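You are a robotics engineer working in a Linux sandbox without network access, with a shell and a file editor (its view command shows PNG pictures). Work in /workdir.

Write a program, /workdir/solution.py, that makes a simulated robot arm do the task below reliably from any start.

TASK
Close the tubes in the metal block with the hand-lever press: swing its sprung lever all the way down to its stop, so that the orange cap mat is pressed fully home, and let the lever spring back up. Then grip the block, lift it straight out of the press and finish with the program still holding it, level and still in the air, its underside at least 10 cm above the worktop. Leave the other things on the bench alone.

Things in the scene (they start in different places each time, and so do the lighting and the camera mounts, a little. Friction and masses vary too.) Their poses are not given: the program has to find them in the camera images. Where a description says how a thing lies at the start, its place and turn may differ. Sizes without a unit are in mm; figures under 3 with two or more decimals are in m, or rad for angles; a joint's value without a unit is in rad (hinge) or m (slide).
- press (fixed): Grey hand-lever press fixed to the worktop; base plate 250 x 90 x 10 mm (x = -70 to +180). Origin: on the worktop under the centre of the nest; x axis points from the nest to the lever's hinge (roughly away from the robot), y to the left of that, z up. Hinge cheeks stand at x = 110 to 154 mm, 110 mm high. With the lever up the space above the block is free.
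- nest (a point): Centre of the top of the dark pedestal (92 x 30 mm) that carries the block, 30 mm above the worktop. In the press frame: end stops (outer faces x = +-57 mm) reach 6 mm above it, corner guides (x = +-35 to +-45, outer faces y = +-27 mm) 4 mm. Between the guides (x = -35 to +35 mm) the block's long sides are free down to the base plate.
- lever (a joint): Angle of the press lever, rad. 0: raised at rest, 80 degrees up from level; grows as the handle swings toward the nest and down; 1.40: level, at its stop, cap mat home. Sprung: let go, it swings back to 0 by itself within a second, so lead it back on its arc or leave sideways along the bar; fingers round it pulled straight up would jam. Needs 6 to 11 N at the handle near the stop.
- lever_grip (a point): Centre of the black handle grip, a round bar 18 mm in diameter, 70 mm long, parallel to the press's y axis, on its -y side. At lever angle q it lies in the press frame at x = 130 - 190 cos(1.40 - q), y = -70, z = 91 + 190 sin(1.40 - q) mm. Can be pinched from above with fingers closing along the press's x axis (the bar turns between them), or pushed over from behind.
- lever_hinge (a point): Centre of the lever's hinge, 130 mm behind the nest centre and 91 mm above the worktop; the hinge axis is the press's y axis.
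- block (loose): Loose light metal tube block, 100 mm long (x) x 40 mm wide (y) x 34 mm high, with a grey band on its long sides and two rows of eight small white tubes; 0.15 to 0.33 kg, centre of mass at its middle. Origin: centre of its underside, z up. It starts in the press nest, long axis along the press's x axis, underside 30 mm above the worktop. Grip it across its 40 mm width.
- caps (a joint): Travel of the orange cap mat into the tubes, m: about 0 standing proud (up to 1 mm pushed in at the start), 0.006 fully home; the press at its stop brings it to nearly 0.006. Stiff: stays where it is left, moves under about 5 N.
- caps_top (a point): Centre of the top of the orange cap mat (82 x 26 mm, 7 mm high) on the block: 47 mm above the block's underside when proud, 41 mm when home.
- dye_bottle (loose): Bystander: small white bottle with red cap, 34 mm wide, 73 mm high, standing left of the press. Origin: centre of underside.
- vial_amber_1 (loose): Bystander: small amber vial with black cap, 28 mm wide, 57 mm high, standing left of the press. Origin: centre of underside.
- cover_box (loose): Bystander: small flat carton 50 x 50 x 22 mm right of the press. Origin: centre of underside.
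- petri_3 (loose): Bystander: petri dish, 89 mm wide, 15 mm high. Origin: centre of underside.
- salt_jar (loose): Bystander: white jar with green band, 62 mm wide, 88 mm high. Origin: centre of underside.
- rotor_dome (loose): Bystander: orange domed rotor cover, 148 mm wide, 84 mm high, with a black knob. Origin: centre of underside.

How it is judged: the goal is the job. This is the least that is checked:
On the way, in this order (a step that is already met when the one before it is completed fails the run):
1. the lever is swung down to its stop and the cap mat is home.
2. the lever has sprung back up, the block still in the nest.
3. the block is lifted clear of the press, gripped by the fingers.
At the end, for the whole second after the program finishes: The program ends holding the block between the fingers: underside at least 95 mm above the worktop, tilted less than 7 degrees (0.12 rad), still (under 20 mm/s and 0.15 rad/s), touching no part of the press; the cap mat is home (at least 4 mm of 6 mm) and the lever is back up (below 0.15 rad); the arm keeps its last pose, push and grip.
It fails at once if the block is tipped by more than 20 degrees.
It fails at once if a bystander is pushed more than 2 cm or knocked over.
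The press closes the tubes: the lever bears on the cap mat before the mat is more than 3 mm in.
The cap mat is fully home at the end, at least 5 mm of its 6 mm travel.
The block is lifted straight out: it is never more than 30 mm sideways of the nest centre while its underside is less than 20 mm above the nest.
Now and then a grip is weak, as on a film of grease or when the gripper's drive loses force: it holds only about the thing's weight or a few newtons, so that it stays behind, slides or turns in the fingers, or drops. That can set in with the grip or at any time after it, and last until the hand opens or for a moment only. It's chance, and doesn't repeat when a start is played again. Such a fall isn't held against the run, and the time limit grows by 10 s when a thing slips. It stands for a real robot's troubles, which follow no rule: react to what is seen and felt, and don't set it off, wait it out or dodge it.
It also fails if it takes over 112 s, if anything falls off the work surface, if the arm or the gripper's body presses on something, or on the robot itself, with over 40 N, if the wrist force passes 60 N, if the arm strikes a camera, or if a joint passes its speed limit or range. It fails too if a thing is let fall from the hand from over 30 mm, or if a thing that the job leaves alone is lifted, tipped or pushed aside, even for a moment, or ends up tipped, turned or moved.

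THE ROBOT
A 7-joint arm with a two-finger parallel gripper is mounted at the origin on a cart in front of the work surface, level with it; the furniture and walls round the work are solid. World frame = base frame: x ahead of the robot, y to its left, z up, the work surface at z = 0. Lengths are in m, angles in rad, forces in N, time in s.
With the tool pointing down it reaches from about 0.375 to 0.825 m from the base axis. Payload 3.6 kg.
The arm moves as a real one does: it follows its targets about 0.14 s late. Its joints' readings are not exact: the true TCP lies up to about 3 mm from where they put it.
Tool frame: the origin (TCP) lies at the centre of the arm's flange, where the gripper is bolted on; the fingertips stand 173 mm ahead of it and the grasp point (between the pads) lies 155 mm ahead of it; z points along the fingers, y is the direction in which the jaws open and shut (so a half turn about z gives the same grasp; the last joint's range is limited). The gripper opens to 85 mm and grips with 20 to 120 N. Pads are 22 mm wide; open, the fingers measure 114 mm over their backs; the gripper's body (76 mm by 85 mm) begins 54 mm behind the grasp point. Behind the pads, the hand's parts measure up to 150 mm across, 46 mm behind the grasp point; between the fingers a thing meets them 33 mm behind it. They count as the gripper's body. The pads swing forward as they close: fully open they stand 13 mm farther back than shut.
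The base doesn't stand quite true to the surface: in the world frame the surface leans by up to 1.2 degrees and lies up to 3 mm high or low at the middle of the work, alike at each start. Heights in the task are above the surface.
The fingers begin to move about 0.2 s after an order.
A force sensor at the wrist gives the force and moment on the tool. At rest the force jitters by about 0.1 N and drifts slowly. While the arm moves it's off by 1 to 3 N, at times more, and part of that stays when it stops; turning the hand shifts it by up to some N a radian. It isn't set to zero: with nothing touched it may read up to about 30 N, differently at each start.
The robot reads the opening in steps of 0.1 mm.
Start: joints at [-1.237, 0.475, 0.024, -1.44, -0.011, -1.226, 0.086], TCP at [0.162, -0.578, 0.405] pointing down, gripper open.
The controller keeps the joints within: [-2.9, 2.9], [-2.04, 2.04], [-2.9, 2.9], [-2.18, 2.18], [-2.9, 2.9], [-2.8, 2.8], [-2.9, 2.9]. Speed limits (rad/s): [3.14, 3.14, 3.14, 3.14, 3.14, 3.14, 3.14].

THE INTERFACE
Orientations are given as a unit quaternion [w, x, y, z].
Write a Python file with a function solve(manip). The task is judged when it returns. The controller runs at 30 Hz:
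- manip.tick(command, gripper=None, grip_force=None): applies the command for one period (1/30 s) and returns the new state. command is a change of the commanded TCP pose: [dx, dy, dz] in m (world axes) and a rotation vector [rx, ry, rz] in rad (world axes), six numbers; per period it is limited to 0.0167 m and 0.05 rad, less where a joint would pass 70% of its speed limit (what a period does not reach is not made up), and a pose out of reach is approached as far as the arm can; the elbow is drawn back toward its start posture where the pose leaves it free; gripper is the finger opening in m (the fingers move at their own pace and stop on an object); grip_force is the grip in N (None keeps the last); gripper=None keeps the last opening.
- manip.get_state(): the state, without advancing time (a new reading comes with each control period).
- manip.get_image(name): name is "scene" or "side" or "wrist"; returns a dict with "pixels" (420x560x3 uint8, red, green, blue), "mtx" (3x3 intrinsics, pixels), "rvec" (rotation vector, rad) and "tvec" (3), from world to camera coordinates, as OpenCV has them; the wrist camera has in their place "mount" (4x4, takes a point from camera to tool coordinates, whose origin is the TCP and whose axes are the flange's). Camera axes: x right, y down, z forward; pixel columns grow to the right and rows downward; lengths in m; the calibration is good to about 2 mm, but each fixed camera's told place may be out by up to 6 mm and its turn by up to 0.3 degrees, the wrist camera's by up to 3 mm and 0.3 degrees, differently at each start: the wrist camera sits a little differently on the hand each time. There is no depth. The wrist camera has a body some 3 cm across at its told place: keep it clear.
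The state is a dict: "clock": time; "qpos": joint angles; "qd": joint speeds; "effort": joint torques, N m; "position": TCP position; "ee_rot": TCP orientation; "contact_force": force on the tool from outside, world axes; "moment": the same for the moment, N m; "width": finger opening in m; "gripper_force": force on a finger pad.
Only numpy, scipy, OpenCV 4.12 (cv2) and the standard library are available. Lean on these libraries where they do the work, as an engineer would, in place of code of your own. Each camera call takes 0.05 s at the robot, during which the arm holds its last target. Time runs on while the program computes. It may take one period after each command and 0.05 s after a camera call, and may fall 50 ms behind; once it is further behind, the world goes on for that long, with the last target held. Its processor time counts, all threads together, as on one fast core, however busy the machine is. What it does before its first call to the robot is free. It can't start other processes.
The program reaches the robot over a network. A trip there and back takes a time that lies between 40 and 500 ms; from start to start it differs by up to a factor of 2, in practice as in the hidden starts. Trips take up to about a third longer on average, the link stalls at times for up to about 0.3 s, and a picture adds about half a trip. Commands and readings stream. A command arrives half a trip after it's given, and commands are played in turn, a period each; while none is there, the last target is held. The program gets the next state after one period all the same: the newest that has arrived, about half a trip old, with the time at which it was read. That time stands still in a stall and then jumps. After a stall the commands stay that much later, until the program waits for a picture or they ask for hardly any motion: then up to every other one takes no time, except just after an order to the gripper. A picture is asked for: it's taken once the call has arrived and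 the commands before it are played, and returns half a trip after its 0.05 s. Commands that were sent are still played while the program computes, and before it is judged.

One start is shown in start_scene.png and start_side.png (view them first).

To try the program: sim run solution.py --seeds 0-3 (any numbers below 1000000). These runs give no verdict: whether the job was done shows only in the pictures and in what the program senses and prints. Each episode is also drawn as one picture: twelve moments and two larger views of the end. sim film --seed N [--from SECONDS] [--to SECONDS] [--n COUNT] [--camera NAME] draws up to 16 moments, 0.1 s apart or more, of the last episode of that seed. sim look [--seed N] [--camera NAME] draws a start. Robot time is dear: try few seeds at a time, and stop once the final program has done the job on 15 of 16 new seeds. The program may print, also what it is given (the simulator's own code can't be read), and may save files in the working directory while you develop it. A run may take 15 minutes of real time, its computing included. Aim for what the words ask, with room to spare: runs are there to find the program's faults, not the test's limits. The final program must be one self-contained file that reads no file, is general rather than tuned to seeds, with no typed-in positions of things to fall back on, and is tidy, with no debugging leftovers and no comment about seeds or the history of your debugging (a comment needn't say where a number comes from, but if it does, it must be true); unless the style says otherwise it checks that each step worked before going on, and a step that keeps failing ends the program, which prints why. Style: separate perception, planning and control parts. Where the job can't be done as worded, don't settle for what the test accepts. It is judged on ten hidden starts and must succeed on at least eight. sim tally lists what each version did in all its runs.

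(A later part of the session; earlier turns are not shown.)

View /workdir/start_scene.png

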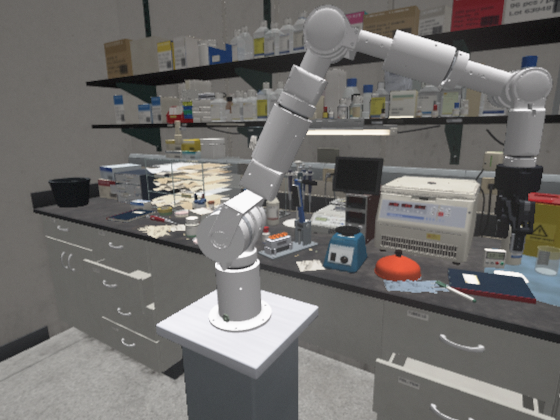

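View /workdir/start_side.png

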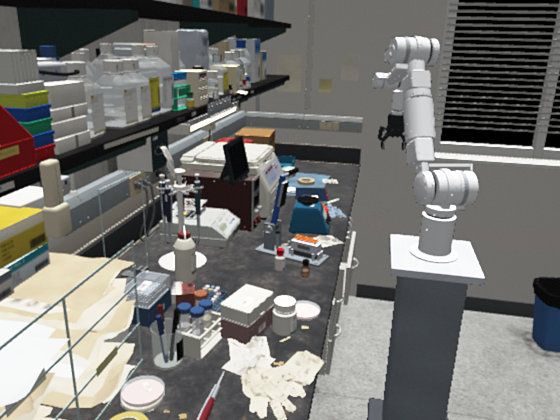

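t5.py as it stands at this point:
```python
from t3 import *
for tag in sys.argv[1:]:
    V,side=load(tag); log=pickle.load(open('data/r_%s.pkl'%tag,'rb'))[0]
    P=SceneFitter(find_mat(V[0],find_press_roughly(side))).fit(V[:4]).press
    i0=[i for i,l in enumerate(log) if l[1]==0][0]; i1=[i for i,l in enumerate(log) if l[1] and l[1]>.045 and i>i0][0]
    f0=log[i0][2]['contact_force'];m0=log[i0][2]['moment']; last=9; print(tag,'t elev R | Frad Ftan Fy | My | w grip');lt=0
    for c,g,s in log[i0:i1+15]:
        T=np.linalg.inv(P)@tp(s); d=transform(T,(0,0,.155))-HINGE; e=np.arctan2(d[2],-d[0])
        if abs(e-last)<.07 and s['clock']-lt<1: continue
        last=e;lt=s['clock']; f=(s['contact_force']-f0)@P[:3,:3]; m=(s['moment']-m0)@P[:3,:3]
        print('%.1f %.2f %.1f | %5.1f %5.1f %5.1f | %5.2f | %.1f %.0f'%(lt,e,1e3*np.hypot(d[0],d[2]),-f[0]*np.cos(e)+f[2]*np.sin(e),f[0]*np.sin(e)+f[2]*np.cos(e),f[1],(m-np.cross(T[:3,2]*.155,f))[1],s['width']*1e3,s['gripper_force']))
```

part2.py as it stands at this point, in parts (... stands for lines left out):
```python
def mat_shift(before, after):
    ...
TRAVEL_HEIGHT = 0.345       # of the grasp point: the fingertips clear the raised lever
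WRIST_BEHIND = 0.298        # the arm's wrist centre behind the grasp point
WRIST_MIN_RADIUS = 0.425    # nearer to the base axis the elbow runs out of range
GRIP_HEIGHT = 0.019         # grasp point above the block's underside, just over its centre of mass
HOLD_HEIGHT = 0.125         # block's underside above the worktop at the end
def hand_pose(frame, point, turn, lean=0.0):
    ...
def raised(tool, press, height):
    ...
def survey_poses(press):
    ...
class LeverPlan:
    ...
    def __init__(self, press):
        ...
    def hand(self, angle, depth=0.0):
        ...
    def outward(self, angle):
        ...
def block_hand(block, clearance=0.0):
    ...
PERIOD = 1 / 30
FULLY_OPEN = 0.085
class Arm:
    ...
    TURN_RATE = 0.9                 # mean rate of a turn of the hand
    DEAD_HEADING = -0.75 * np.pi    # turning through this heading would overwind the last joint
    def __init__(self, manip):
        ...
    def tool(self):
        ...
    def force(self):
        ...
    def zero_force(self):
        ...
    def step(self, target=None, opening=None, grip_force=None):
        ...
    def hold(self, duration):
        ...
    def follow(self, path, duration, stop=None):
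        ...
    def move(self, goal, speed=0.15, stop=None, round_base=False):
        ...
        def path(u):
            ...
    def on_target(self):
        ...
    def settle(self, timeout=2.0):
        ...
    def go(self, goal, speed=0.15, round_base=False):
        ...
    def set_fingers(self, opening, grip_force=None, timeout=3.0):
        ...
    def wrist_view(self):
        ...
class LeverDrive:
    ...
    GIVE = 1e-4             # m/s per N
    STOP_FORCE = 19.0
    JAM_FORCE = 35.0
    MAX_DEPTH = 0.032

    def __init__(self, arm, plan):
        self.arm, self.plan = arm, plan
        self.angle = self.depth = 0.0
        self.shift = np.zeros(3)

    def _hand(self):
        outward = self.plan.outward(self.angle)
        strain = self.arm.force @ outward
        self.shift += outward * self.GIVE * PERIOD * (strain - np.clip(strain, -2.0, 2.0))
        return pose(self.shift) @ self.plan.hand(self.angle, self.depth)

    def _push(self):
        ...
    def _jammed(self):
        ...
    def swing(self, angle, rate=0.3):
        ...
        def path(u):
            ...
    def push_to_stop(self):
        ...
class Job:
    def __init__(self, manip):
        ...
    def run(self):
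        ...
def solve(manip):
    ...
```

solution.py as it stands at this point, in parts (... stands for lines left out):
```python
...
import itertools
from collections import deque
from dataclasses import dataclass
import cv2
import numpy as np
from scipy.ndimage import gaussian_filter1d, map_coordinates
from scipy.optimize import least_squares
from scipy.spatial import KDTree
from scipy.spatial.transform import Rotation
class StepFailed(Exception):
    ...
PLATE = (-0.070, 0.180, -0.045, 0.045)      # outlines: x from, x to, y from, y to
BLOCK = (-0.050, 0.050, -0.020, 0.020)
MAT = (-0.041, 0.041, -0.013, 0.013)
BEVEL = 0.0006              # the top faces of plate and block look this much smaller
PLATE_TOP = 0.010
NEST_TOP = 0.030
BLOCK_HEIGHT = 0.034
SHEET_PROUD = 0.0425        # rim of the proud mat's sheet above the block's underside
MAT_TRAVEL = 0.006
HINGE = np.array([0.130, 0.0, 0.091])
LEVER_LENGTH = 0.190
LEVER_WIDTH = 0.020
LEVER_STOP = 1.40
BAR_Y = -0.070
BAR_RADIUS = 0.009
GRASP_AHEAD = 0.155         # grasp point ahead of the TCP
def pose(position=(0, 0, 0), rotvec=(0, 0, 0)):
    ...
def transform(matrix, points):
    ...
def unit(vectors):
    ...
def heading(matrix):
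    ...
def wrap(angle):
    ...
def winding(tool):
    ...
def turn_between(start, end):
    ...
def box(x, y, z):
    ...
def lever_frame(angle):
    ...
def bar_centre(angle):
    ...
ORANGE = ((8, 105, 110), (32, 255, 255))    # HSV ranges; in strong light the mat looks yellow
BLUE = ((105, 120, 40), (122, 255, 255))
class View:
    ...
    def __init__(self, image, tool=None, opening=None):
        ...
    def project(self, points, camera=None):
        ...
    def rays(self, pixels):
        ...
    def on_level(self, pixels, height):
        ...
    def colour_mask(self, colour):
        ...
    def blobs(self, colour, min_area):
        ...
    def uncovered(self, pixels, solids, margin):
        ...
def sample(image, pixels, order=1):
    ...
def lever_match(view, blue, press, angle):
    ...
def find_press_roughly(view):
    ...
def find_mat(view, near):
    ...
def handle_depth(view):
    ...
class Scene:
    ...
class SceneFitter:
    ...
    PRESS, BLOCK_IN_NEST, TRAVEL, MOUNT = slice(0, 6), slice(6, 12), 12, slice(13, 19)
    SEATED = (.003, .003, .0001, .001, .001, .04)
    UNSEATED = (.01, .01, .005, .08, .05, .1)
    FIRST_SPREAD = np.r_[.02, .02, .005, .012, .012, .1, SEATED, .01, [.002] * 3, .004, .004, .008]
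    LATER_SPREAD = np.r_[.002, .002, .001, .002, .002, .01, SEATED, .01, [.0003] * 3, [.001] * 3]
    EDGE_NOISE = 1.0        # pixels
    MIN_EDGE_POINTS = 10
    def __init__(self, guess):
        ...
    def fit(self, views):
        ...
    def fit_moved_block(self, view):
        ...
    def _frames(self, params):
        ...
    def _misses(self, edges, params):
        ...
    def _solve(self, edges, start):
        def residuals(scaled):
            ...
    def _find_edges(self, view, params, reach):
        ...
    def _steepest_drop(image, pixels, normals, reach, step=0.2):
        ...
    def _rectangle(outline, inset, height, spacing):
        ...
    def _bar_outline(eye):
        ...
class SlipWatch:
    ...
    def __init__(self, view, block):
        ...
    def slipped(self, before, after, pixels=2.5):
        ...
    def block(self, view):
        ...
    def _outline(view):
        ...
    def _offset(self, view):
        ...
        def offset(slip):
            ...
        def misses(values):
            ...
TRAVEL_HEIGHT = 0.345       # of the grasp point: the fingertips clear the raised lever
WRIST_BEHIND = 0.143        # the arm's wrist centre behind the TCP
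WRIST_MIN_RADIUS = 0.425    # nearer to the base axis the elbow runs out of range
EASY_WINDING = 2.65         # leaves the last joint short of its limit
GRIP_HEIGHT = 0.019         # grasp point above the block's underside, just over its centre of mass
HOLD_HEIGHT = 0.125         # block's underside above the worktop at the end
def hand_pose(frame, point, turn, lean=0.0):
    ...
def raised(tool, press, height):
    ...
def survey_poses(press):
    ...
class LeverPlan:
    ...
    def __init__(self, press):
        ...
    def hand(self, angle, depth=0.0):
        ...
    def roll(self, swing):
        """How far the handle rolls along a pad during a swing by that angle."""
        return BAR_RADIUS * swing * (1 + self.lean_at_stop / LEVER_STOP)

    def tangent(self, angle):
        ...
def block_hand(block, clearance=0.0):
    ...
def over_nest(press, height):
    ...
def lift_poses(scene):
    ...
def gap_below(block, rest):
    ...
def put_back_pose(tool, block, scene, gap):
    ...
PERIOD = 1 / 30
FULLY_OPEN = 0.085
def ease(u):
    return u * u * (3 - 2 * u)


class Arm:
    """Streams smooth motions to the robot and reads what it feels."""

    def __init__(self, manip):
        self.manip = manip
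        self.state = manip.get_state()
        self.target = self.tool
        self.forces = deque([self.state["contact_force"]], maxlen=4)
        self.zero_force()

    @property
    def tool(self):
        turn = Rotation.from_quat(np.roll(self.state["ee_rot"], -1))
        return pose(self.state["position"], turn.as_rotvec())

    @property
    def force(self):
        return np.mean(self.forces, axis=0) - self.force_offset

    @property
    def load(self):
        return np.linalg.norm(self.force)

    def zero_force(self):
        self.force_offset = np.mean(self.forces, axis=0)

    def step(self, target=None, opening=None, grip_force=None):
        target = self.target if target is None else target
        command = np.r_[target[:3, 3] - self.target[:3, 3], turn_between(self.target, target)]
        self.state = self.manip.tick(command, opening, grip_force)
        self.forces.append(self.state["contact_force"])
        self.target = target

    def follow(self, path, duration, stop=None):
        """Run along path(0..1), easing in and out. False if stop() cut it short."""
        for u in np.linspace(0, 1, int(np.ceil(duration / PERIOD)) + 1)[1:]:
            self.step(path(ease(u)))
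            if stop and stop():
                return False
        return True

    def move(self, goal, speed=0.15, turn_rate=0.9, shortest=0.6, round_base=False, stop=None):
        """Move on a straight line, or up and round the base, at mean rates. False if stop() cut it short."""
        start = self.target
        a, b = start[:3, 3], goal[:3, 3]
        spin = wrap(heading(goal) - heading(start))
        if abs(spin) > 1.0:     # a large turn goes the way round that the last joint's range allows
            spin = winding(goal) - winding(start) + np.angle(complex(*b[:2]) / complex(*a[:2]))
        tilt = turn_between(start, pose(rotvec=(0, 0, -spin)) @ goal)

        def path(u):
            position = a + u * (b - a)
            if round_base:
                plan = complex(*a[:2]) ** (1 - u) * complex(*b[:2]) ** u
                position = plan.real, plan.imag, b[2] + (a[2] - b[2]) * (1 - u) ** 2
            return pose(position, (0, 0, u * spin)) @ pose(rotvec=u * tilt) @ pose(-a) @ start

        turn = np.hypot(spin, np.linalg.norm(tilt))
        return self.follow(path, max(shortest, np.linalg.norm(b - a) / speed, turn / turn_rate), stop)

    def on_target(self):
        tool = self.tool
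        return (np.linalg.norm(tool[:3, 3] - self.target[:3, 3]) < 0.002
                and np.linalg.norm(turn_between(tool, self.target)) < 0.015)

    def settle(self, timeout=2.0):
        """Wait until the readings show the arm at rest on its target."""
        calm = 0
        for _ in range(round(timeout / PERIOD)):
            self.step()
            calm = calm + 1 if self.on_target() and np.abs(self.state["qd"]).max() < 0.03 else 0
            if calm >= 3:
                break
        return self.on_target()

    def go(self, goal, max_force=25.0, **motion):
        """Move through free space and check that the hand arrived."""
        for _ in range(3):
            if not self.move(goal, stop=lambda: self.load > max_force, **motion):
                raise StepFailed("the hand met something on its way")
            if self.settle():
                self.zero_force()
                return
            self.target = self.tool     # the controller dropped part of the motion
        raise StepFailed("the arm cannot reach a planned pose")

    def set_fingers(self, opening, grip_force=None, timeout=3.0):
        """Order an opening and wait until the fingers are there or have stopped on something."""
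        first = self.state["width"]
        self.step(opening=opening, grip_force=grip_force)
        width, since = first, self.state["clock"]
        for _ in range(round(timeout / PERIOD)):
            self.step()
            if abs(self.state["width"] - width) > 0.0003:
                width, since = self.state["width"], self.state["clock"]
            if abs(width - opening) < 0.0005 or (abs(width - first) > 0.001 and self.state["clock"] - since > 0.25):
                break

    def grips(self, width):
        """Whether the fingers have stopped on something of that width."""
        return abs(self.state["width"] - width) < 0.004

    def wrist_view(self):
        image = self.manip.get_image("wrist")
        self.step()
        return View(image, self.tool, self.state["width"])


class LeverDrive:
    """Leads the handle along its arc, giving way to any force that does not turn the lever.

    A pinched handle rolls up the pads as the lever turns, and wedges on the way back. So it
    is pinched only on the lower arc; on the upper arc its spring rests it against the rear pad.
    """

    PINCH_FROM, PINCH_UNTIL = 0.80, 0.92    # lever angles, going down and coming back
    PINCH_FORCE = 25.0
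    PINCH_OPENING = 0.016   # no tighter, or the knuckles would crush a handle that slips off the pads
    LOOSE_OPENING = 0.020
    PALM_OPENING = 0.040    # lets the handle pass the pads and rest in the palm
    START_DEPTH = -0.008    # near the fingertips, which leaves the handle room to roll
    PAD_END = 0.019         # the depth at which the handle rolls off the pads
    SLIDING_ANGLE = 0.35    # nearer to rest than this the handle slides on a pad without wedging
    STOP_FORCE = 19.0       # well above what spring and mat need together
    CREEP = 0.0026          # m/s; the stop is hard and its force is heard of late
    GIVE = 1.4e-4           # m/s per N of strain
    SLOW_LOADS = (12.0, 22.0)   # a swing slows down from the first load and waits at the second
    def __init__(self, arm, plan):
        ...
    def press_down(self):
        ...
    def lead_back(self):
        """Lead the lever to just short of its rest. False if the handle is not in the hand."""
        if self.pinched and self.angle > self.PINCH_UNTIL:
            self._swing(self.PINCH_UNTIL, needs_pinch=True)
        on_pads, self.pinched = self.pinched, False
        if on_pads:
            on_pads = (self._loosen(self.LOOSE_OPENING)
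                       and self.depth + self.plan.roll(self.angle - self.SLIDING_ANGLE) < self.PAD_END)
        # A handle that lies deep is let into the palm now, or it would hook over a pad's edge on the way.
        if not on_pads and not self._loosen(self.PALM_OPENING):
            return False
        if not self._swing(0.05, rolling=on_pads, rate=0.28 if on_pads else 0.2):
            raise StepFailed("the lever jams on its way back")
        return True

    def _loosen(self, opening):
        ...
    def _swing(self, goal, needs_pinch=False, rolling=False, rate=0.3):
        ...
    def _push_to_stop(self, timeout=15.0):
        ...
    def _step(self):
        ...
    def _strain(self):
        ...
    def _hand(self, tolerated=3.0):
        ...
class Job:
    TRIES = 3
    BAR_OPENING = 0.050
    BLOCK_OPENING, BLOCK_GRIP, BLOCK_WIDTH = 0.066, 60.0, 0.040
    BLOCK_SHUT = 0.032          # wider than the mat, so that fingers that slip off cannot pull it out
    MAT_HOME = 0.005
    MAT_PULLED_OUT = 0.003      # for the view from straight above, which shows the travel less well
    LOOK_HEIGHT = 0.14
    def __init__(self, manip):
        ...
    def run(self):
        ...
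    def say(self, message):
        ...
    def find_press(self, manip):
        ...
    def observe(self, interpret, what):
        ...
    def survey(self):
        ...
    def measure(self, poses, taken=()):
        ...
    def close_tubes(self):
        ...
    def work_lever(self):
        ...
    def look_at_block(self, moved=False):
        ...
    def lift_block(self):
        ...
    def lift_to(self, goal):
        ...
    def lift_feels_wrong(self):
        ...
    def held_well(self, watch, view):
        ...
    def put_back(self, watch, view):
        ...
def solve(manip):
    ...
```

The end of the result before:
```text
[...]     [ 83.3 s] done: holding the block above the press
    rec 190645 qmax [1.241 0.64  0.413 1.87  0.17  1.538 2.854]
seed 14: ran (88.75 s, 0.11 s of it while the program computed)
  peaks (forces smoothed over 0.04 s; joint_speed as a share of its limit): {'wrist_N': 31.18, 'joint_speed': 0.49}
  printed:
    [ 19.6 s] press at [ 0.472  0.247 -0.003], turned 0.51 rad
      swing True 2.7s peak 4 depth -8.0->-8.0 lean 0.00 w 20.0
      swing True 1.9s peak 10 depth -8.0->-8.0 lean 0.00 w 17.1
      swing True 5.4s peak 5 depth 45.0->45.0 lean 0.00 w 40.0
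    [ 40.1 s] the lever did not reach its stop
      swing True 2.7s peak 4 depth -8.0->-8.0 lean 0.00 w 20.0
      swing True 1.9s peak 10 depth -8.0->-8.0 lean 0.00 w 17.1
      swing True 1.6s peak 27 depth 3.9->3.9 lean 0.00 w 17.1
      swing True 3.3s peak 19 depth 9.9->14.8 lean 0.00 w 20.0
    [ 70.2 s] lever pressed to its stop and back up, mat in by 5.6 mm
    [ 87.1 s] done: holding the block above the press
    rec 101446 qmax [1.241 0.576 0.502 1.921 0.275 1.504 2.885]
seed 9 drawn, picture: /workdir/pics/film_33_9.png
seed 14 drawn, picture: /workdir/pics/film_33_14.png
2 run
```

```bash
cd /workdir; sed -i 's/if l\[1\]==0\]\[0\]/if l[1]==0.016][-1]-100/' t5.py; python3 t5.py 190645 101446
```

```text
190645 t elev R | Frad Ftan Fy | My | w grip
41.0 1.41 198.1 |   0.0   0.0   0.0 |  0.00 | 50.0 0
42.0 1.41 198.1 |   0.3  -0.4  -0.4 |  0.04 | 20.0 0
42.6 1.34 196.7 |  -1.8   2.3   0.7 |  0.02 | 20.0 1
42.9 1.27 197.4 |  -2.1   3.4   0.2 |  0.15 | 20.0 1
43.1 1.20 197.7 |  -0.0   2.1  -0.3 | -0.06 | 20.0 1
43.3 1.11 197.1 |   0.4   3.1  -0.3 |  0.03 | 20.0 1
43.5 1.04 196.6 |   0.6   2.5   0.2 | -0.12 | 20.0 1
43.6 0.97 196.0 |   0.7   2.9  -0.2 | -0.09 | 20.0 1
43.8 0.89 195.5 |  -0.1   2.9   0.2 | -0.07 | 20.0 1
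44.0 0.81 195.0 |  -0.1   3.5  -0.3 | -0.06 | 20.0 1
44.2 0.74 194.5 |  -0.5   3.3  -0.3 | -0.07 | 20.0 1
44.5 0.67 194.1 |  -0.7   3.7  -0.9 | -0.06 | 20.0 1
45.5 0.64 193.3 | -10.0   3.2  -0.4 | -0.08 | 17.1 26
46.2 0.57 192.9 |   0.1   6.7   0.3 | -0.60 | 17.1 27
46.5 0.49 192.5 |  -0.4   6.9  -0.6 | -0.60 | 17.1 27
46.6 0.42 191.9 |   0.7   7.1  -0.7 | -0.50 | 17.1 28
46.8 0.33 191.3 |   0.7   5.7  -0.6 | -0.40 | 17.1 28
47.0 0.26 190.9 |   3.0   5.9  -1.2 | -0.57 | 17.1 29
47.2 0.18 190.5 |   2.2   6.1  -1.1 | -0.32 | 17.1 29
47.5 0.10 190.2 |   1.9   7.4  -1.1 | -0.36 | 17.1 30
48.5 0.07 190.2 |   2.0   7.3  -1.1 | -0.39 | 17.1 30
49.5 0.06 190.1 |   2.0   9.5  -0.6 | -0.42 | 17.1 30
50.5 0.04 190.1 |   1.9   9.9  -1.0 | -0.37 | 17.1 30
51.5 0.03 190.1 |   1.8   9.3  -0.9 | -0.33 | 17.1 30
52.5 0.01 190.1 |   2.2   9.7  -0.9 | -0.40 | 17.1 31
53.5 0.00 190.0 |   4.1  16.9  -0.2 | -0.22 | 17.1 31
54.5 0.00 190.1 |   5.7  23.7  -0.1 | -0.17 | 17.1 32
55.2 0.07 190.3 |  -5.6   2.1   0.0 |  0.39 | 17.1 30
55.5 0.17 190.2 |  -5.8   2.8  -0.4 |  0.43 | 17.1 31
55.6 0.25 190.1 |  -3.0   2.3  -0.4 |  0.32 | 17.1 31
55.8 0.32 189.8 |  -2.1   0.7  -0.2 |  0.59 | 17.1 32
56.0 0.39 189.4 |   0.2   0.5  -1.1 |  0.40 | 17.1 32
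56.4 0.46 188.9 |   6.4   0.5  -0.8 |  0.65 | 17.1 33
57.4 0.48 185.9 |  -4.3   3.1  -0.6 | -0.06 | 20.0 3
58.3 0.55 184.9 |  -8.0   2.6   0.0 |  0.00 | 20.0 4
58.5 0.62 183.9 | -15.7   1.7  -0.4 | -0.00 | 20.0 7
58.8 0.72 182.5 | -23.4   0.7  -0.8 | -0.00 | 20.0 9
59.0 0.79 181.5 | -23.5   2.0  -0.1 |  0.16 | 20.0 8
59.2 0.86 182.2 |  -9.7   1.8  -0.3 |  0.07 | 20.0 4
59.4 0.93 181.2 |  -6.2   2.1   0.3 |  0.04 | 20.0 3
59.9 1.01 177.7 |  -0.4   2.5   0.6 |  0.09 | 20.0 1
60.1 1.09 176.3 |  -1.2   2.1   2.3 |  0.05 | 20.0 1
60.3 1.17 175.6 |  -2.8   2.2   1.4 |  0.13 | 20.0 1
60.6 1.24 175.3 |  -2.0   1.8   1.1 |  0.03 | 20.0 1
61.0 1.31 175.1 |  -1.8   1.7  -0.1 |  0.02 | 20.0 1
101446 t elev R | Frad Ftan Fy | My | w grip
42.7 1.41 198.1 |   0.0   0.0   0.0 |  0.00 | 50.0 0
43.8 1.41 198.1 |   1.0  -1.2  -0.6 |  0.07 | 20.0 1
44.5 1.34 196.8 |  -2.6   2.2   1.2 |  0.01 | 20.0 1
44.7 1.26 197.5 |  -1.9   1.6   0.7 | -0.11 | 20.0 1
44.9 1.19 197.8 |   1.2   2.2   1.2 | -0.11 | 20.0 1
45.1 1.11 197.1 |   1.1   2.9   0.3 | -0.05 | 20.0 1
45.3 1.03 196.5 |   0.9   3.0  -0.3 | -0.07 | 20.0 1
45.5 0.96 196.0 |   0.2   2.3   0.3 | -0.14 | 20.0 1
45.7 0.88 195.5 |  -0.0   2.9  -0.1 | -0.08 | 20.0 1
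45.9 0.79 194.9 |  -0.4   3.8   0.3 |  0.01 | 20.0 1
46.1 0.71 194.3 |   0.1   4.0   0.3 | -0.06 | 20.0 1
46.6 0.64 193.9 |  -0.9   3.1   0.4 | -0.08 | 20.0 1
47.6 0.64 193.3 |  -9.7   2.7  -1.4 | -0.12 | 17.1 26
48.1 0.56 192.9 |  -1.0   6.3   0.4 | -0.61 | 17.1 27
48.3 0.48 192.3 |  -0.6   6.8   0.7 | -0.45 | 17.1 27
48.5 0.40 191.7 |   1.9   7.2   0.9 | -0.50 | 17.1 28
48.7 0.31 191.2 |   3.0   7.3   1.4 | -0.47 | 17.1 29
48.9 0.24 190.8 |   3.4   5.8   1.2 | -0.50 | 17.1 29
49.1 0.17 190.5 |   3.1   7.7   1.5 | -0.48 | 17.1 30
49.4 0.09 190.3 |   2.3   7.4   0.8 | -0.45 | 17.1 30
50.4 0.07 190.2 |   2.0   7.3   0.7 | -0.43 | 17.1 30
51.4 0.06 190.2 |   3.4   9.8   1.0 | -0.47 | 17.1 31
52.4 0.04 190.2 |   3.3   9.8   1.1 | -0.41 | 17.1 31
53.4 0.03 190.2 |   3.6   9.7   1.0 | -0.46 | 17.1 31
54.4 0.02 190.2 |   3.5   9.9   1.0 | -0.47 | 17.1 31
55.4 0.00 190.2 |   3.5  10.5   1.4 | -0.51 | 17.1 31
56.5 -0.00 190.1 |   8.3  28.7   3.4 | -0.20 | 17.1 33
57.5 0.02 190.3 |  -4.7   4.9  -1.2 | -0.09 | 17.1 30
57.7 0.10 190.4 |  -4.8   0.5  -3.0 |  0.30 | 17.1 30
57.9 0.17 190.3 |  -5.2   2.7  -1.6 |  0.20 | 17.1 31
58.1 0.25 190.1 |  -5.0   0.5  -1.8 |  0.40 | 17.1 31
58.2 0.32 189.7 |  -4.7   1.1  -1.6 |  0.46 | 17.1 32
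58.5 0.40 189.4 |  -4.5   0.8  -1.5 |  0.43 | 17.1 32
59.7 0.46 187.6 |  -1.3   3.5   1.4 | -0.10 | 20.0 2
60.7 0.51 187.0 |  -2.6   3.0   3.8 | -0.07 | 20.0 2
61.0 0.59 186.0 |  -3.6   2.5   3.3 | -0.14 | 20.0 2
61.2 0.67 185.0 | -13.4   2.0   1.8 | -0.05 | 20.0 6
61.4 0.76 183.7 | -17.2   1.1   1.0 | -0.05 | 20.0 7
61.6 0.84 182.7 | -18.1   1.2   0.6 |  0.05 | 20.0 6
61.9 0.91 182.5 |  -7.9   1.6   1.2 | -0.05 | 20.0 3
62.1 0.99 181.8 |  -5.3   2.2   1.8 |  0.03 | 20.0 2
62.4 1.06 179.6 |   0.7   1.6   0.2 | -0.12 | 20.0 1
62.6 1.13 177.8 |   0.1   1.3  -0.9 | -0.09 | 20.0 1
62.9 1.21 176.8 |  -1.4   2.2  -0.9 |  0.07 | 20.0 1
63.2 1.29 176.5 |  -1.9   1.3  -0.7 | -0.04 | 20.0 1
```

```bash
cd /workdir; python3 - <<'E'
s=open('solution.py').read()
def rep(a,b,n=1):
    global s
    assert s.count(a)==n,a
    s=s.replace(a,b)
rep('''        """How far the handle rolls along a pad during a swing by that angle."""
        return BAR_RADIUS''','''        """Room for the handle to roll along a pad during a swing by that angle, with half to spare."""
        return 1.5 * BAR_RADIUS''')
rep("PAD_END = 0.019         # the depth at which the handle rolls off the pads","PAD_END = 0.021         # deeper than this the handle is over the pads' upper edge")
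rep("SLIDING_ANGLE = 0.35 ","SLIDING_ANGLE = 0.45 ")
rep("rate=0.28 if on_pads else 0.2","rate=0.22")
open('solution.py','w').write(s)
E
cat solution.py rec_tail.py > dev.py; sim run dev.py --seeds 9,29; sed -n '/^# Planning/,$p' solution.py
```

```text
seed 9: ran (66.08 s, 0.49 s of it while the program computed)
  peaks (forces smoothed over 0.04 s; joint_speed as a share of its limit): {'wrist_N': 26.4, 'joint_speed': 0.45}
  printed:
    [ 18.0 s] press at [ 0.541  0.169 -0.003], turned 0.16 rad
      swing True 2.7s peak 4 depth -8.0->-8.0 lean 0.00 w 20.0
      swing True 1.9s peak 8 depth -8.0->-8.0 lean 0.00 w 17.1
      swing True 1.6s peak 24 depth 2.8->2.8 lean 0.00 w 17.1
      swing True 3.9s peak 16 depth 11.7->17.5 lean 0.00 w 20.0
    [ 48.5 s] lever pressed to its stop and back up, mat in by 5.7 mm
    [ 64.4 s] done: holding the block above the press
    rec 190645 qmax [1.241 0.64  0.413 1.869 0.17  1.538 2.854]
seed 29: ran (64.53 s, 0.22 s of it while the program computed)
  peaks (forces smoothed over 0.04 s; joint_speed as a share of its limit): {'wrist_N': 25.66, 'joint_speed': 0.46}
  printed:
    [ 18.2 s] press at [ 0.426  0.286 -0.002], turned 0.42 rad
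      swing True 2.7s peak 4 depth -8.0->-8.0 lean 0.00 w 20.0
      swing True 1.9s peak 9 depth -8.0->-8.0 lean 0.00 w 17.1
      swing True 1.6s peak 9 depth 3.5->3.5 lean 0.00 w 17.1
      swing True 3.7s peak 17 depth 31.9->31.9 lean 0.00 w 40.0
    [ 48.5 s] lever pressed to its stop and back up, mat in by 5.8 mm
    [ 62.9 s] done: holding the block above the press
    rec 23201 qmax [1.241 0.569 0.338 2.006 0.11  1.471 2.842]
seed 9 drawn, picture: /workdir/pics/film_35_9.png
seed 29 drawn, picture: /workdir/pics/film_35_29.png
2 run
# Planning
# =============================================================================

TRAVEL_HEIGHT = 0.345       # of the grasp point: the fingertips clear the raised lever
WRIST_BEHIND = 0.143        # the arm's wrist centre behind the TCP
WRIST_MIN_RADIUS = 0.425    # nearer to the base axis the elbow runs out of range
EASY_WINDING = 2.65         # leaves the last joint short of its limit
GRIP_HEIGHT = 0.019         # grasp point above the block's underside, just over its centre of mass
HOLD_HEIGHT = 0.125         # block's underside above the worktop at the end


def hand_pose(frame, point, turn, lean=0.0):
    """TCP pose that puts the grasp point at a point of a frame, fingers down.

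    turn: the side that the camera is on; lean: tilts the wrist toward the frame's +x.
    """
    return (frame @ pose(point, (0, lean, 0)) @ pose(rotvec=(0, 0, turn))
            @ pose((0, 0, GRASP_AHEAD), (np.pi, 0, 0)))


def raised(tool, press, height):
    return pose(height * press[:3, 2]) @ tool


def survey_poses(press):
    """Two views from the right of the press, a slanting one of the mat from the left, one of the handle.

    All are askew: edges that run along the pixel rows are found less exactly.
    """
    return [hand_pose(press, (0.04, -0.08, TRAVEL_HEIGHT + 0.015), -1.2),
            hand_pose(press, (0.00, -0.03, TRAVEL_HEIGHT), -1.2),
            hand_pose(press, (0.04, 0.10, TRAVEL_HEIGHT), 1.75),
            hand_pose(press, (0.09, -0.05, TRAVEL_HEIGHT), 1.75)]


class LeverPlan:
    """Hand poses that carry the pinched handle along its arc.

    The hand leans away from the robot on the way down, as far as the arm's reach asks for.
    """

    def __init__(self, press):
        self.press = press
        for lean in np.linspace(0.0, 0.45, 19):
            self.lean_at_stop = lean
            wrist = transform(self.hand(LEVER_STOP), (0, 0, -WRIST_BEHIND))
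            if np.hypot(*wrist[:2]) > WRIST_MIN_RADIUS:
                break

    def hand(self, angle, depth=0.0):
        """depth: how far the handle lies behind the grasp point."""
        lean = self.lean_at_stop * angle / LEVER_STOP
        return hand_pose(self.press, bar_centre(angle), np.pi / 2, lean) @ pose((0, 0, depth))

    def roll(self, swing):
        """Room for the handle to roll along a pad during a swing by that angle, with half to spare."""
        return 1.5 * BAR_RADIUS * swing * (1 + self.lean_at_stop / LEVER_STOP)

    def tangent(self, angle):
        """World direction in which the handle springs back."""
        return (self.press @ lever_frame(angle))[:3, 2]


def block_hand(block, clearance=0.0):
    """Grip across the block's width, the camera on the side away from the lever."""
    return hand_pose(block, (0, 0, GRIP_HEIGHT + clearance), np.pi)


def over_nest(press, height):
    """Above the nest, turned as far toward the block's grip as the last joint easily goes."""
    needed = winding(hand_pose(press, (0, 0, height), np.pi))
    return hand_pose(press, (0, 0, height), np.pi + np.clip(needed, -EASY_WINDING, EASY_WINDING) - needed)


def lift_poses(scene):
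    """A short trial lift, then the pose that holds the block level straight above where it lay."""
    in_press = np.linalg.inv(scene.press) @ scene.block
    held = scene.press @ pose((*in_press[:2, 3], HOLD_HEIGHT), (0, 0, heading(in_press)))
    return [raised(block_hand(scene.block), scene.press, 0.012), block_hand(held)]


def gap_below(block, rest):
    """How far the block's lowest corner is above the place where it rested."""
    return transform(np.linalg.inv(rest) @ block, box(BLOCK[:2], BLOCK[2:], (0,)))[:, 2].min()


def put_back_pose(tool, block, scene, gap):
    """Hand pose that brings the block, however it lies in the hand, to a gap above where it rested."""
    return raised(scene.block @ np.linalg.inv(block) @ tool, scene.press, gap)


# =============================================================================
# Control
# =============================================================================

PERIOD = 1 / 30
FULLY_OPEN = 0.085


def ease(u):
    return u * u * (3 - 2 * u)


class Arm:
    """Streams smooth motions to the robot and reads what it feels."""

    def __init__(self, manip):
        self.manip = manip
        self.state = manip.get_state()
        self.target = self.tool
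        self.forces = deque([self.state["contact_force"]], maxlen=4)
        self.zero_force()

    @property
    def tool(self):
        turn = Rotation.from_quat(np.roll(self.state["ee_rot"], -1))
        return pose(self.state["position"], turn.as_rotvec())

    @property
    def force(self):
        return np.mean(self.forces, axis=0) - self.force_offset

    @property
    def load(self):
        return np.linalg.norm(self.force)

    def zero_force(self):
        self.force_offset = np.mean(self.forces, axis=0)

    def step(self, target=None, opening=None, grip_force=None):
        target = self.target if target is None else target
        command = np.r_[target[:3, 3] - self.target[:3, 3], turn_between(self.target, target)]
        self.state = self.manip.tick(command, opening, grip_force)
        self.forces.append(self.state["contact_force"])
        self.target = target

    def follow(self, path, duration, stop=None):
        """Run along path(0..1), easing in and out. False if stop() cut it short."""
        for u in np.linspace(0, 1, int(np.ceil(duration / PERIOD)) + 1)[1:]:
            self.step(path(ease(u)))
            if stop and stop():
                return False
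        return True

    def move(self, goal, speed=0.15, turn_rate=0.9, shortest=0.6, round_base=False, stop=None):
        """Move on a straight line, or up and round the base, at mean rates. False if stop() cut it short."""
        start = self.target
        a, b = start[:3, 3], goal[:3, 3]
        spin = wrap(heading(goal) - heading(start))
        if abs(spin) > 1.0:     # a large turn goes the way round that the last joint's range allows
            spin = winding(goal) - winding(start) + np.angle(complex(*b[:2]) / complex(*a[:2]))
        tilt = turn_between(start, pose(rotvec=(0, 0, -spin)) @ goal)

        def path(u):
            position = a + u * (b - a)
            if round_base:
                plan = complex(*a[:2]) ** (1 - u) * complex(*b[:2]) ** u
                position = plan.real, plan.imag, b[2] + (a[2] - b[2]) * (1 - u) ** 2
            return pose(position, (0, 0, u * spin)) @ pose(rotvec=u * tilt) @ pose(-a) @ start

        turn = np.hypot(spin, np.linalg.norm(tilt))
        return self.follow(path, max(shortest, np.linalg.norm(b - a) / speed, turn / turn_rate), stop)

    def on_target(self):
        tool = self.tool
        return (np.linalg.norm(tool[:3, 3] - self.target[:3, 3]) < 0.002
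                and np.linalg.norm(turn_between(tool, self.target)) < 0.015)

    def settle(self, timeout=2.0):
        """Wait until the readings show the arm at rest on its target."""
        calm = 0
        for _ in range(round(timeout / PERIOD)):
            self.step()
            calm = calm + 1 if self.on_target() and np.abs(self.state["qd"]).max() < 0.03 else 0
            if calm >= 3:
                break
        return self.on_target()

    def go(self, goal, max_force=25.0, **motion):
        """Move through free space and check that the hand arrived."""
        for _ in range(3):
            if not self.move(goal, stop=lambda: self.load > max_force, **motion):
                raise StepFailed("the hand met something on its way")
            if self.settle():
                self.zero_force()
                return
            self.target = self.tool     # the controller dropped part of the motion
        raise StepFailed("the arm cannot reach a planned pose")

    def set_fingers(self, opening, grip_force=None, timeout=3.0):
        """Order an opening and wait until the fingers are there or have stopped on something."""
        first = self.state["width"]
        self.step(opening=opening, grip_force=grip_force)
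        width, since = first, self.state["clock"]
        for _ in range(round(timeout / PERIOD)):
            self.step()
            if abs(self.state["width"] - width) > 0.0003:
                width, since = self.state["width"], self.state["clock"]
            if abs(width - opening) < 0.0005 or (abs(width - first) > 0.001 and self.state["clock"] - since > 0.25):
                break

    def grips(self, width):
        """Whether the fingers have stopped on something of that width."""
        return abs(self.state["width"] - width) < 0.004

    def wrist_view(self):
        image = self.manip.get_image("wrist")
        self.step()
        return View(image, self.tool, self.state["width"])


class LeverDrive:
    """Leads the handle along its arc, giving way to any force that does not turn the lever.

    A pinched handle rolls up the pads as the lever turns, and wedges on the way back. So it
    is pinched only on the lower arc; on the upper arc its spring rests it against the rear pad.
    """

    PINCH_FROM, PINCH_UNTIL = 0.80, 0.92    # lever angles, going down and coming back
    PINCH_FORCE = 25.0
    PINCH_OPENING = 0.016   # no tighter, or the knuckles would crush a handle that slips off the pads
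    LOOSE_OPENING = 0.020
    PALM_OPENING = 0.040    # lets the handle pass the pads and rest in the palm
    START_DEPTH = -0.008    # near the fingertips, which leaves the handle room to roll
    PAD_END = 0.021         # deeper than this the handle is over the pads' upper edge
    SLIDING_ANGLE = 0.45    # nearer to rest than this the handle slides on a pad without wedging
    STOP_FORCE = 19.0       # well above what spring and mat need together
    CREEP = 0.0026          # m/s; the stop is hard and its force is heard of late
    GIVE = 1.4e-4           # m/s per N of strain
    SLOW_LOADS = (12.0, 22.0)   # a swing slows down from the first load and waits at the second

    def __init__(self, arm, plan):
        self.arm, self.plan = arm, plan
        self.angle, self.depth = 0.0, self.START_DEPTH
        self.shift = np.zeros(3)
        self.pinched = False

    def press_down(self):
        """With the fingers round the handle, press the lever down. True if its stop was felt."""
        self.arm.set_fingers(self.LOOSE_OPENING, self.PINCH_FORCE)
        if not self._swing(self.PINCH_FROM):
            return False
        self.arm.set_fingers(self.PINCH_OPENING)
        self.pinched = True
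        return self._swing(LEVER_STOP - 0.025, needs_pinch=True) and self._push_to_stop()

    def lead_back(self):
        """Lead the lever to just short of its rest. False if the handle is not in the hand."""
        if self.pinched and self.angle > self.PINCH_UNTIL:
            self._swing(self.PINCH_UNTIL, needs_pinch=True)
        on_pads, self.pinched = self.pinched, False
        if on_pads:
            on_pads = (self._loosen(self.LOOSE_OPENING)
                       and self.depth + self.plan.roll(self.angle - self.SLIDING_ANGLE) < self.PAD_END)
        # A handle that lies deep is let into the palm now, or it would hook over a pad's edge on the way.
        if not on_pads and not self._loosen(self.PALM_OPENING):
            return False
        if not self._swing(0.05, rolling=on_pads, rate=0.22):
            raise StepFailed("the lever jams on its way back")
        return True

    def _loosen(self, opening):
        """Ease the fingers and take up the arc from where the handle is then seen."""
        self.arm.set_fingers(opening)
        depth = handle_depth(self.arm.wrist_view())
        if depth is None:
            return self.arm.load > 3.0      # unseen, but its spring may still be felt
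        bar = transform(self.arm.target, (0, 0, GRASP_AHEAD - depth))
        x, _, z = transform(np.linalg.inv(self.plan.press), bar) - HINGE
        self.angle, self.depth = LEVER_STOP - np.arctan2(z, -x), depth
        self.shift = bar - transform(self.plan.press, bar_centre(self.angle))
        self.arm.move(self._hand(), turn_rate=0.2, shortest=PERIOD)
        return True

    def _swing(self, goal, needs_pinch=False, rolling=False, rate=0.3):
        """Swing to an angle, waiting for any strain to ease. False if it does not get there.

        rolling: the hand sinks as the turning handle rolls up the rear pad.
        """
        start, progress, pace = self.angle, 0.0, 1.0
        duration = max(0.6, abs(goal - start) / rate)
        for _ in range(round((duration + 8.0) / PERIOD)):
            load = self.arm.load if goal > start else np.linalg.norm(self._strain())
            pace += 0.3 * (np.interp(load, self.SLOW_LOADS, (1.0, 0.0)) - pace)
            progress = min(1.0, progress + pace * PERIOD / duration)
            angle = start + ease(progress) * (goal - start)
            if rolling and angle > self.SLIDING_ANGLE:
                self.depth += self.plan.roll(self.angle - angle)
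            self.angle = angle
            self._step()
            if needs_pinch and not self.pinched:
                break
            if progress == 1.0:
                return True
        return False

    def _push_to_stop(self, timeout=15.0):
        """Creep on until the stop pushes back steadily. False if the handle slips instead."""
        firm = 0
        for _ in range(round(timeout / PERIOD)):
            lacking = self.STOP_FORCE - self.arm.force @ self.plan.tangent(self.angle)
            firm = firm + 1 if lacking < 2.0 else 0
            if firm * PERIOD > 0.6:
                return True
            if self.depth > self.PAD_END or not self.pinched:
                break
            advance = PERIOD * self.CREEP * np.clip(lacking / 9.0, -1.0, 1.0)
            if self.angle < LEVER_STOP:
                self.angle += advance / LEVER_LENGTH
            else:
                self.depth += advance
            self._step()
        return False

    def _step(self):
        self.arm.step(self._hand())
        if self.pinched and self.arm.state["gripper_force"] < self.PINCH_FORCE / 5:
            self.pinched = False
            self.arm.step(opening=self.PALM_OPENING)

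    def _strain(self):
        force, along = self.arm.force, self.plan.tangent(self.angle)
        return force - along * (force @ along)

    def _hand(self, tolerated=3.0):
        strain = self._strain()
        self.shift += self.GIVE * PERIOD * strain * (1 - tolerated / max(np.linalg.norm(strain), tolerated))
        return pose(self.shift) @ self.plan.hand(self.angle, self.depth)


# =============================================================================
# The job
# =============================================================================

class Job:
    TRIES = 3
    BAR_OPENING = 0.050
    BLOCK_OPENING, BLOCK_GRIP, BLOCK_WIDTH = 0.066, 60.0, 0.040
    BLOCK_SHUT = 0.032          # wider than the mat, so that fingers that slip off cannot pull it out
    MAT_HOME = 0.005
    MAT_PULLED_OUT = 0.003      # for the view from straight above, which shows the travel less well
    LOOK_HEIGHT = 0.14

    def __init__(self, manip):
        self.rough_press = self.find_press(manip)
        self.arm = Arm(manip)
        self.fitter = self.scene = None

    def run(self):
        self.survey()
        self.close_tubes()
        self.look_at_block()
        for _ in range(self.TRIES + 1):
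            if self.lift_block():
                self.say("done: holding the block above the press")
                return
            self.look_at_block(moved=True)
            if self.scene.mat_travel < self.MAT_PULLED_OUT:
                raise StepFailed("the cap mat came up again when the block slipped")
        raise StepFailed("no grip on the block held")

    def say(self, message):
        print(f"[{self.arm.state['clock']:5.1f} s] {message}")

    def find_press(self, manip):
        for name in ("side", "scene") * self.TRIES:
            press = find_press_roughly(View(manip.get_image(name)))
            if press is not None:
                return press
        raise StepFailed("neither fixed camera shows the press")

    def observe(self, interpret, what):
        """Take wrist pictures until interpret(view) gives a result."""
        for _ in range(self.TRIES):
            view = self.arm.wrist_view()
            result = interpret(view)
            if result is not None:
                return result, view
        raise StepFailed(f"the wrist camera cannot make out {what}")

    def survey(self):
        self.arm.go(survey_poses(self.rough_press)[0], speed=0.22, round_base=True)
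        press, view = self.observe(lambda view: find_mat(view, self.rough_press), "the cap mat")
        self.fitter = SceneFitter(press)
        self.measure(survey_poses(press), taken=[view])
        self.say(f"press at {self.scene.press[:3, 3].round(3)}, turned {heading(self.scene.press):.2f} rad")

    def measure(self, poses, taken=()):
        """Fit the scene to a picture from each pose; the first ones may be taken already."""
        for views in (list(taken), []):
            for tool in poses[len(views):]:
                self.arm.go(tool)
                views.append(self.arm.wrist_view())
            self.scene = self.fitter.fit(views)
            if self.scene is not None:
                return
        raise StepFailed("the wrist pictures do not match the press")

    def close_tubes(self):
        for _ in range(self.TRIES):
            if not self.work_lever():
                self.say("the lever did not reach its stop")
                continue
            self.arm.step(opening=FULLY_OPEN)
            mat_view, handle_view = survey_poses(self.scene.press)[2:]
            self.measure([handle_view, mat_view])
            if not self.scene.lever_up:
                raise StepFailed("the lever has not sprung back up")
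            self.say(f"lever pressed to its stop and back up, mat in by {1000 * self.scene.mat_travel:.1f} mm")
            if self.scene.mat_travel > self.MAT_HOME:
                return
        raise StepFailed("the lever does not press the cap mat home")

    def work_lever(self):
        """Take the handle, press it down, lead it back and let go. True if the stop was felt."""
        arm, plan = self.arm, LeverPlan(self.scene.press)
        drive, above = LeverDrive(arm, plan), plan.hand(0.0, depth=-0.06)
        arm.step(opening=self.BAR_OPENING)
        arm.go(above)
        arm.go(plan.hand(0.0, drive.depth), max_force=10.0, speed=0.06)
        stop_felt = drive.press_down()
        led_back = drive.lead_back()
        arm.set_fingers(self.BAR_OPENING)
        if not led_back:
            self.say("the handle slipped out of the fingers")
            arm.go(raised(arm.target, plan.press, above[2, 3] - arm.target[2, 3]), max_force=12.0, speed=0.04)
        arm.go(above, speed=0.08)
        return stop_felt

    def look_at_block(self, moved=False):
        press = self.scene.press
        self.arm.step(opening=self.BLOCK_OPENING)
        if moved:
            self.arm.go(hand_pose(press, (0, 0, self.LOOK_HEIGHT), np.pi), speed=0.1, turn_rate=0.2)
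            self.scene, _ = self.observe(self.fitter.fit_moved_block, "the block upright on the press")
        else:
            self.arm.go(over_nest(press, TRAVEL_HEIGHT))
            self.arm.go(over_nest(press, self.LOOK_HEIGHT))
            self.scene, _ = self.observe(lambda view: self.fitter.fit([view]), "the block")

    def lift_block(self):
        """Grip and lift the block. If the grip fails, put it back, let go and return False."""
        arm, block = self.arm, self.scene.block
        arm.go(block_hand(block, clearance=0.055), turn_rate=0.2)     # slowly: the elbow may have to help
        arm.go(block_hand(block), max_force=10.0, speed=0.05)
        arm.set_fingers(self.BLOCK_SHUT, self.BLOCK_GRIP)
        if arm.grips(self.BLOCK_WIDTH):
            watch = SlipWatch(arm.wrist_view(), block)
            trial, hold = lift_poses(self.scene)
            view = self.lift_to(trial)
            if view and not watch.slipped(watch.first, view):
                view = self.lift_to(hold)
                if view and self.held_well(watch, view):
                    return True
            self.say("the grip on the block does not hold")
            self.put_back(watch, view)
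        else:
            self.say("the fingers did not close on the block's sides")
        arm.set_fingers(self.BLOCK_OPENING)
        return False

    def lift_to(self, goal):
        """A wrist picture from the goal, or None if the lift felt wrong on the way."""
        if self.arm.move(goal, speed=0.05, stop=self.lift_feels_wrong):
            self.arm.settle()
            view = self.arm.wrist_view()
            if not self.lift_feels_wrong():
                return view
        return None

    def lift_feels_wrong(self):
        arm = self.arm
        return not arm.grips(self.BLOCK_WIDTH) or arm.state["gripper_force"] < self.BLOCK_GRIP / 3 or arm.load > 25.0

    def held_well(self, watch, view):
        """Whether the block hangs high, level and still. A small slip that has stopped is accepted."""
        block = watch.block(view)
        if block is None:
            return False
        in_press = np.linalg.inv(self.scene.press) @ block
        if in_press[2, 3] < HOLD_HEIGHT - 0.008 or in_press[2, 2] < np.cos(0.04):
            return False
        if not watch.slipped(watch.first, view):
            return True
        self.say("the block has slid a little in the fingers")
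        return not watch.slipped(view, self.arm.wrist_view(), pixels=1.2) and not self.lift_feels_wrong()

    def put_back(self, watch, view):
        """Lower the block, if it is still in the hand, looking again before the last stretch."""
        arm = self.arm
        for gap, speed in ((0.012, 0.07), (0.003, 0.01)):
            if view is None:
                arm.settle()
                view = arm.wrist_view()
            block = watch.block(view) if arm.grips(self.BLOCK_WIDTH) else None
            if block is None:
                return
            if gap_below(block, self.scene.block) > gap + 0.001:
                goal = put_back_pose(view.tool, block, self.scene, gap)
                if not arm.move(goal, speed=speed, turn_rate=0.3, stop=lambda: arm.force[2] > 6.0):
                    return
                view = None


def solve(manip):
    try:
        Job(manip).run()
    except StepFailed as failure:
        print(f"Stopped: {failure}.")
```

```bash
cd /workdir; python3 - <<'E'
s=open('solution.py').read()
def rep(a,b,n=1):
    global s
    assert s.count(a)==n,a
    s=s.replace(a,b)
rep("    SLIDING_ANGLE = ","    PALM_DEPTH = 0.040      # the handle can roll no deeper\n    SLIDING_ANGLE = ")
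rep("rolling=on_pads","rolling=True")
rep("if rolling and angle > self.SLIDING_ANGLE:","if rolling and angle > self.SLIDING_ANGLE and self.depth < self.PALM_DEPTH:")
rep("rolls up the rear pad.\n        \"\"\"\n        start","rolls up the rear finger.\n        \"\"\"\n        start")
rep('''    def _hand(self, tolerated=3.0):
        strain = self._strain()
        self.shift += self.GIVE * PERIOD * strain * (1 - tolerated / max(np.linalg.norm(strain), tolerated))
''','''    def _hand(self):
''')
rep('''    def _step(self):
''','''    def _step(self):
        strain = self._strain()
        excess = strain * (1 - self.FORCE_NOISE / max(np.linalg.norm(strain), self.FORCE_NOISE))
        self.shift += self.GIVE * PERIOD * excess
''')
rep("    GIVE = ","    FORCE_NOISE = 3.0\n    GIVE = ")
open('solution.py','w').write(s)
E
sim run solution.py --seeds 100-103; sim run solution.py --seeds 104-107
```

```text
seed 100: ran (61.72 s, 0.23 s of it while the program computed)
  peaks (forces smoothed over 0.04 s; joint_speed as a share of its limit): {'wrist_N': 26.8, 'joint_speed': 0.45}
  printed:
    [ 16.5 s] press at [ 0.514  0.126 -0.003], turned -0.07 rad
    [ 45.8 s] lever pressed to its stop and back up, mat in by 5.8 mm
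    [ 60.2 s] done: holding the block above the press
seed 101: ran (62.05 s, 0.7 s of it while the program computed)
  peaks (forces smoothed over 0.04 s; joint_speed as a share of its limit): {'wrist_N': 30.73, 'joint_speed': 0.46}
  printed:
    [ 17.3 s] press at [ 0.45   0.111 -0.002], turned 0.14 rad
    [ 47.1 s] lever pressed to its stop and back up, mat in by 6.4 mm
    [ 60.5 s] done: holding the block above the press
seed 102: ran (69.78 s, 0.3 s of it while the program computed)
  peaks (forces smoothed over 0.04 s; joint_speed as a share of its limit): {'wrist_N': 32.29, 'joint_speed': 0.47}
  printed:
    [ 19.5 s] press at [ 0.464  0.229 -0.006], turned 0.24 rad
    [ 51.4 s] lever pressed to its stop and back up, mat in by 5.6 mm
    [ 68.0 s] done: holding the block above the press
seed 103: ran (69.9 s, 0.22 s of it while the program computed)
  peaks (forces smoothed over 0.04 s; joint_speed as a share of its limit): {'wrist_N': 29.1, 'joint_speed': 0.44}
  printed:
    [ 19.4 s] press at [ 0.485  0.284 -0.003], turned 0.01 rad
    [ 51.3 s] lever pressed to its stop and back up, mat in by 5.8 mm
    [ 68.0 s] done: holding the block above the press
seed 100 drawn, picture: /workdir/pics/film_39_100.png
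seed 101 drawn, picture: /workdir/pics/film_39_101.png
seed 102 drawn, picture: /workdir/pics/film_39_102.png
seed 103 drawn, picture: /workdir/pics/film_39_103.png
4 run
seed 104: ran (82.36 s, 0.35 s of it while the program computed)
  peaks (forces smoothed over 0.04 s; joint_speed as a share of its limit): {'wrist_N': 28.66, 'joint_speed': 0.43}
  printed:
    [ 18.7 s] press at [ 0.492  0.342 -0.002], turned -0.11 rad
    [ 54.4 s] lever pressed to its stop and back up, mat in by 6.2 mm
    [ 66.6 s] the grip on the block does not hold
    [ 80.7 s] done: holding the block above the press
seed 105: ran (62.62 s, 0.3 s of it while the program computed)
  peaks (forces smoothed over 0.04 s; joint_speed as a share of its limit): {'wrist_N': 27.17, 'joint_speed': 0.43}
  printed:
    [ 17.0 s] press at [ 0.477  0.25  -0.003], turned -0.27 rad
    [ 46.2 s] lever pressed to its stop and back up, mat in by 5.8 mm
    [ 61.0 s] done: holding the block above the press
seed 106: ran (75.61 s, 0.32 s of it while the program computed)
  peaks (forces smoothed over 0.04 s; joint_speed as a share of its limit): {'wrist_N': 26.86, 'joint_speed': 0.47}
  printed:
    [ 18.1 s] press at [ 0.52   0.104 -0.003], turned 0.09 rad
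    [ 48.9 s] lever pressed to its stop and back up, mat in by 5.6 mm
    [ 61.9 s] the grip on the block does not hold
    [ 73.9 s] done: holding the block above the press
seed 107: ran (87.96 s, 0.41 s of it while the program computed)
  peaks (forces smoothed over 0.04 s; joint_speed as a share of its limit): {'wrist_N': 35.43, 'joint_speed': 0.46}
  printed:
    [ 19.1 s] press at [ 0.472  0.202 -0.004], turned 0.11 rad
    [ 50.1 s] lever pressed to its stop and back up, mat in by 5.6 mm
    [ 62.1 s] the grip on the block does not hold
    [ 72.6 s] the grip on the block does not hold
    [ 86.3 s] done: holding the block above the press
seed 104 drawn, picture: /workdir/pics/film_43_104.png
seed 105 drawn, picture: /workdir/pics/film_43_105.png
seed 106 drawn, picture: /workdir/pics/film_43_106.png
seed 107 drawn, picture: /workdir/pics/film_43_107.png
4 run
```

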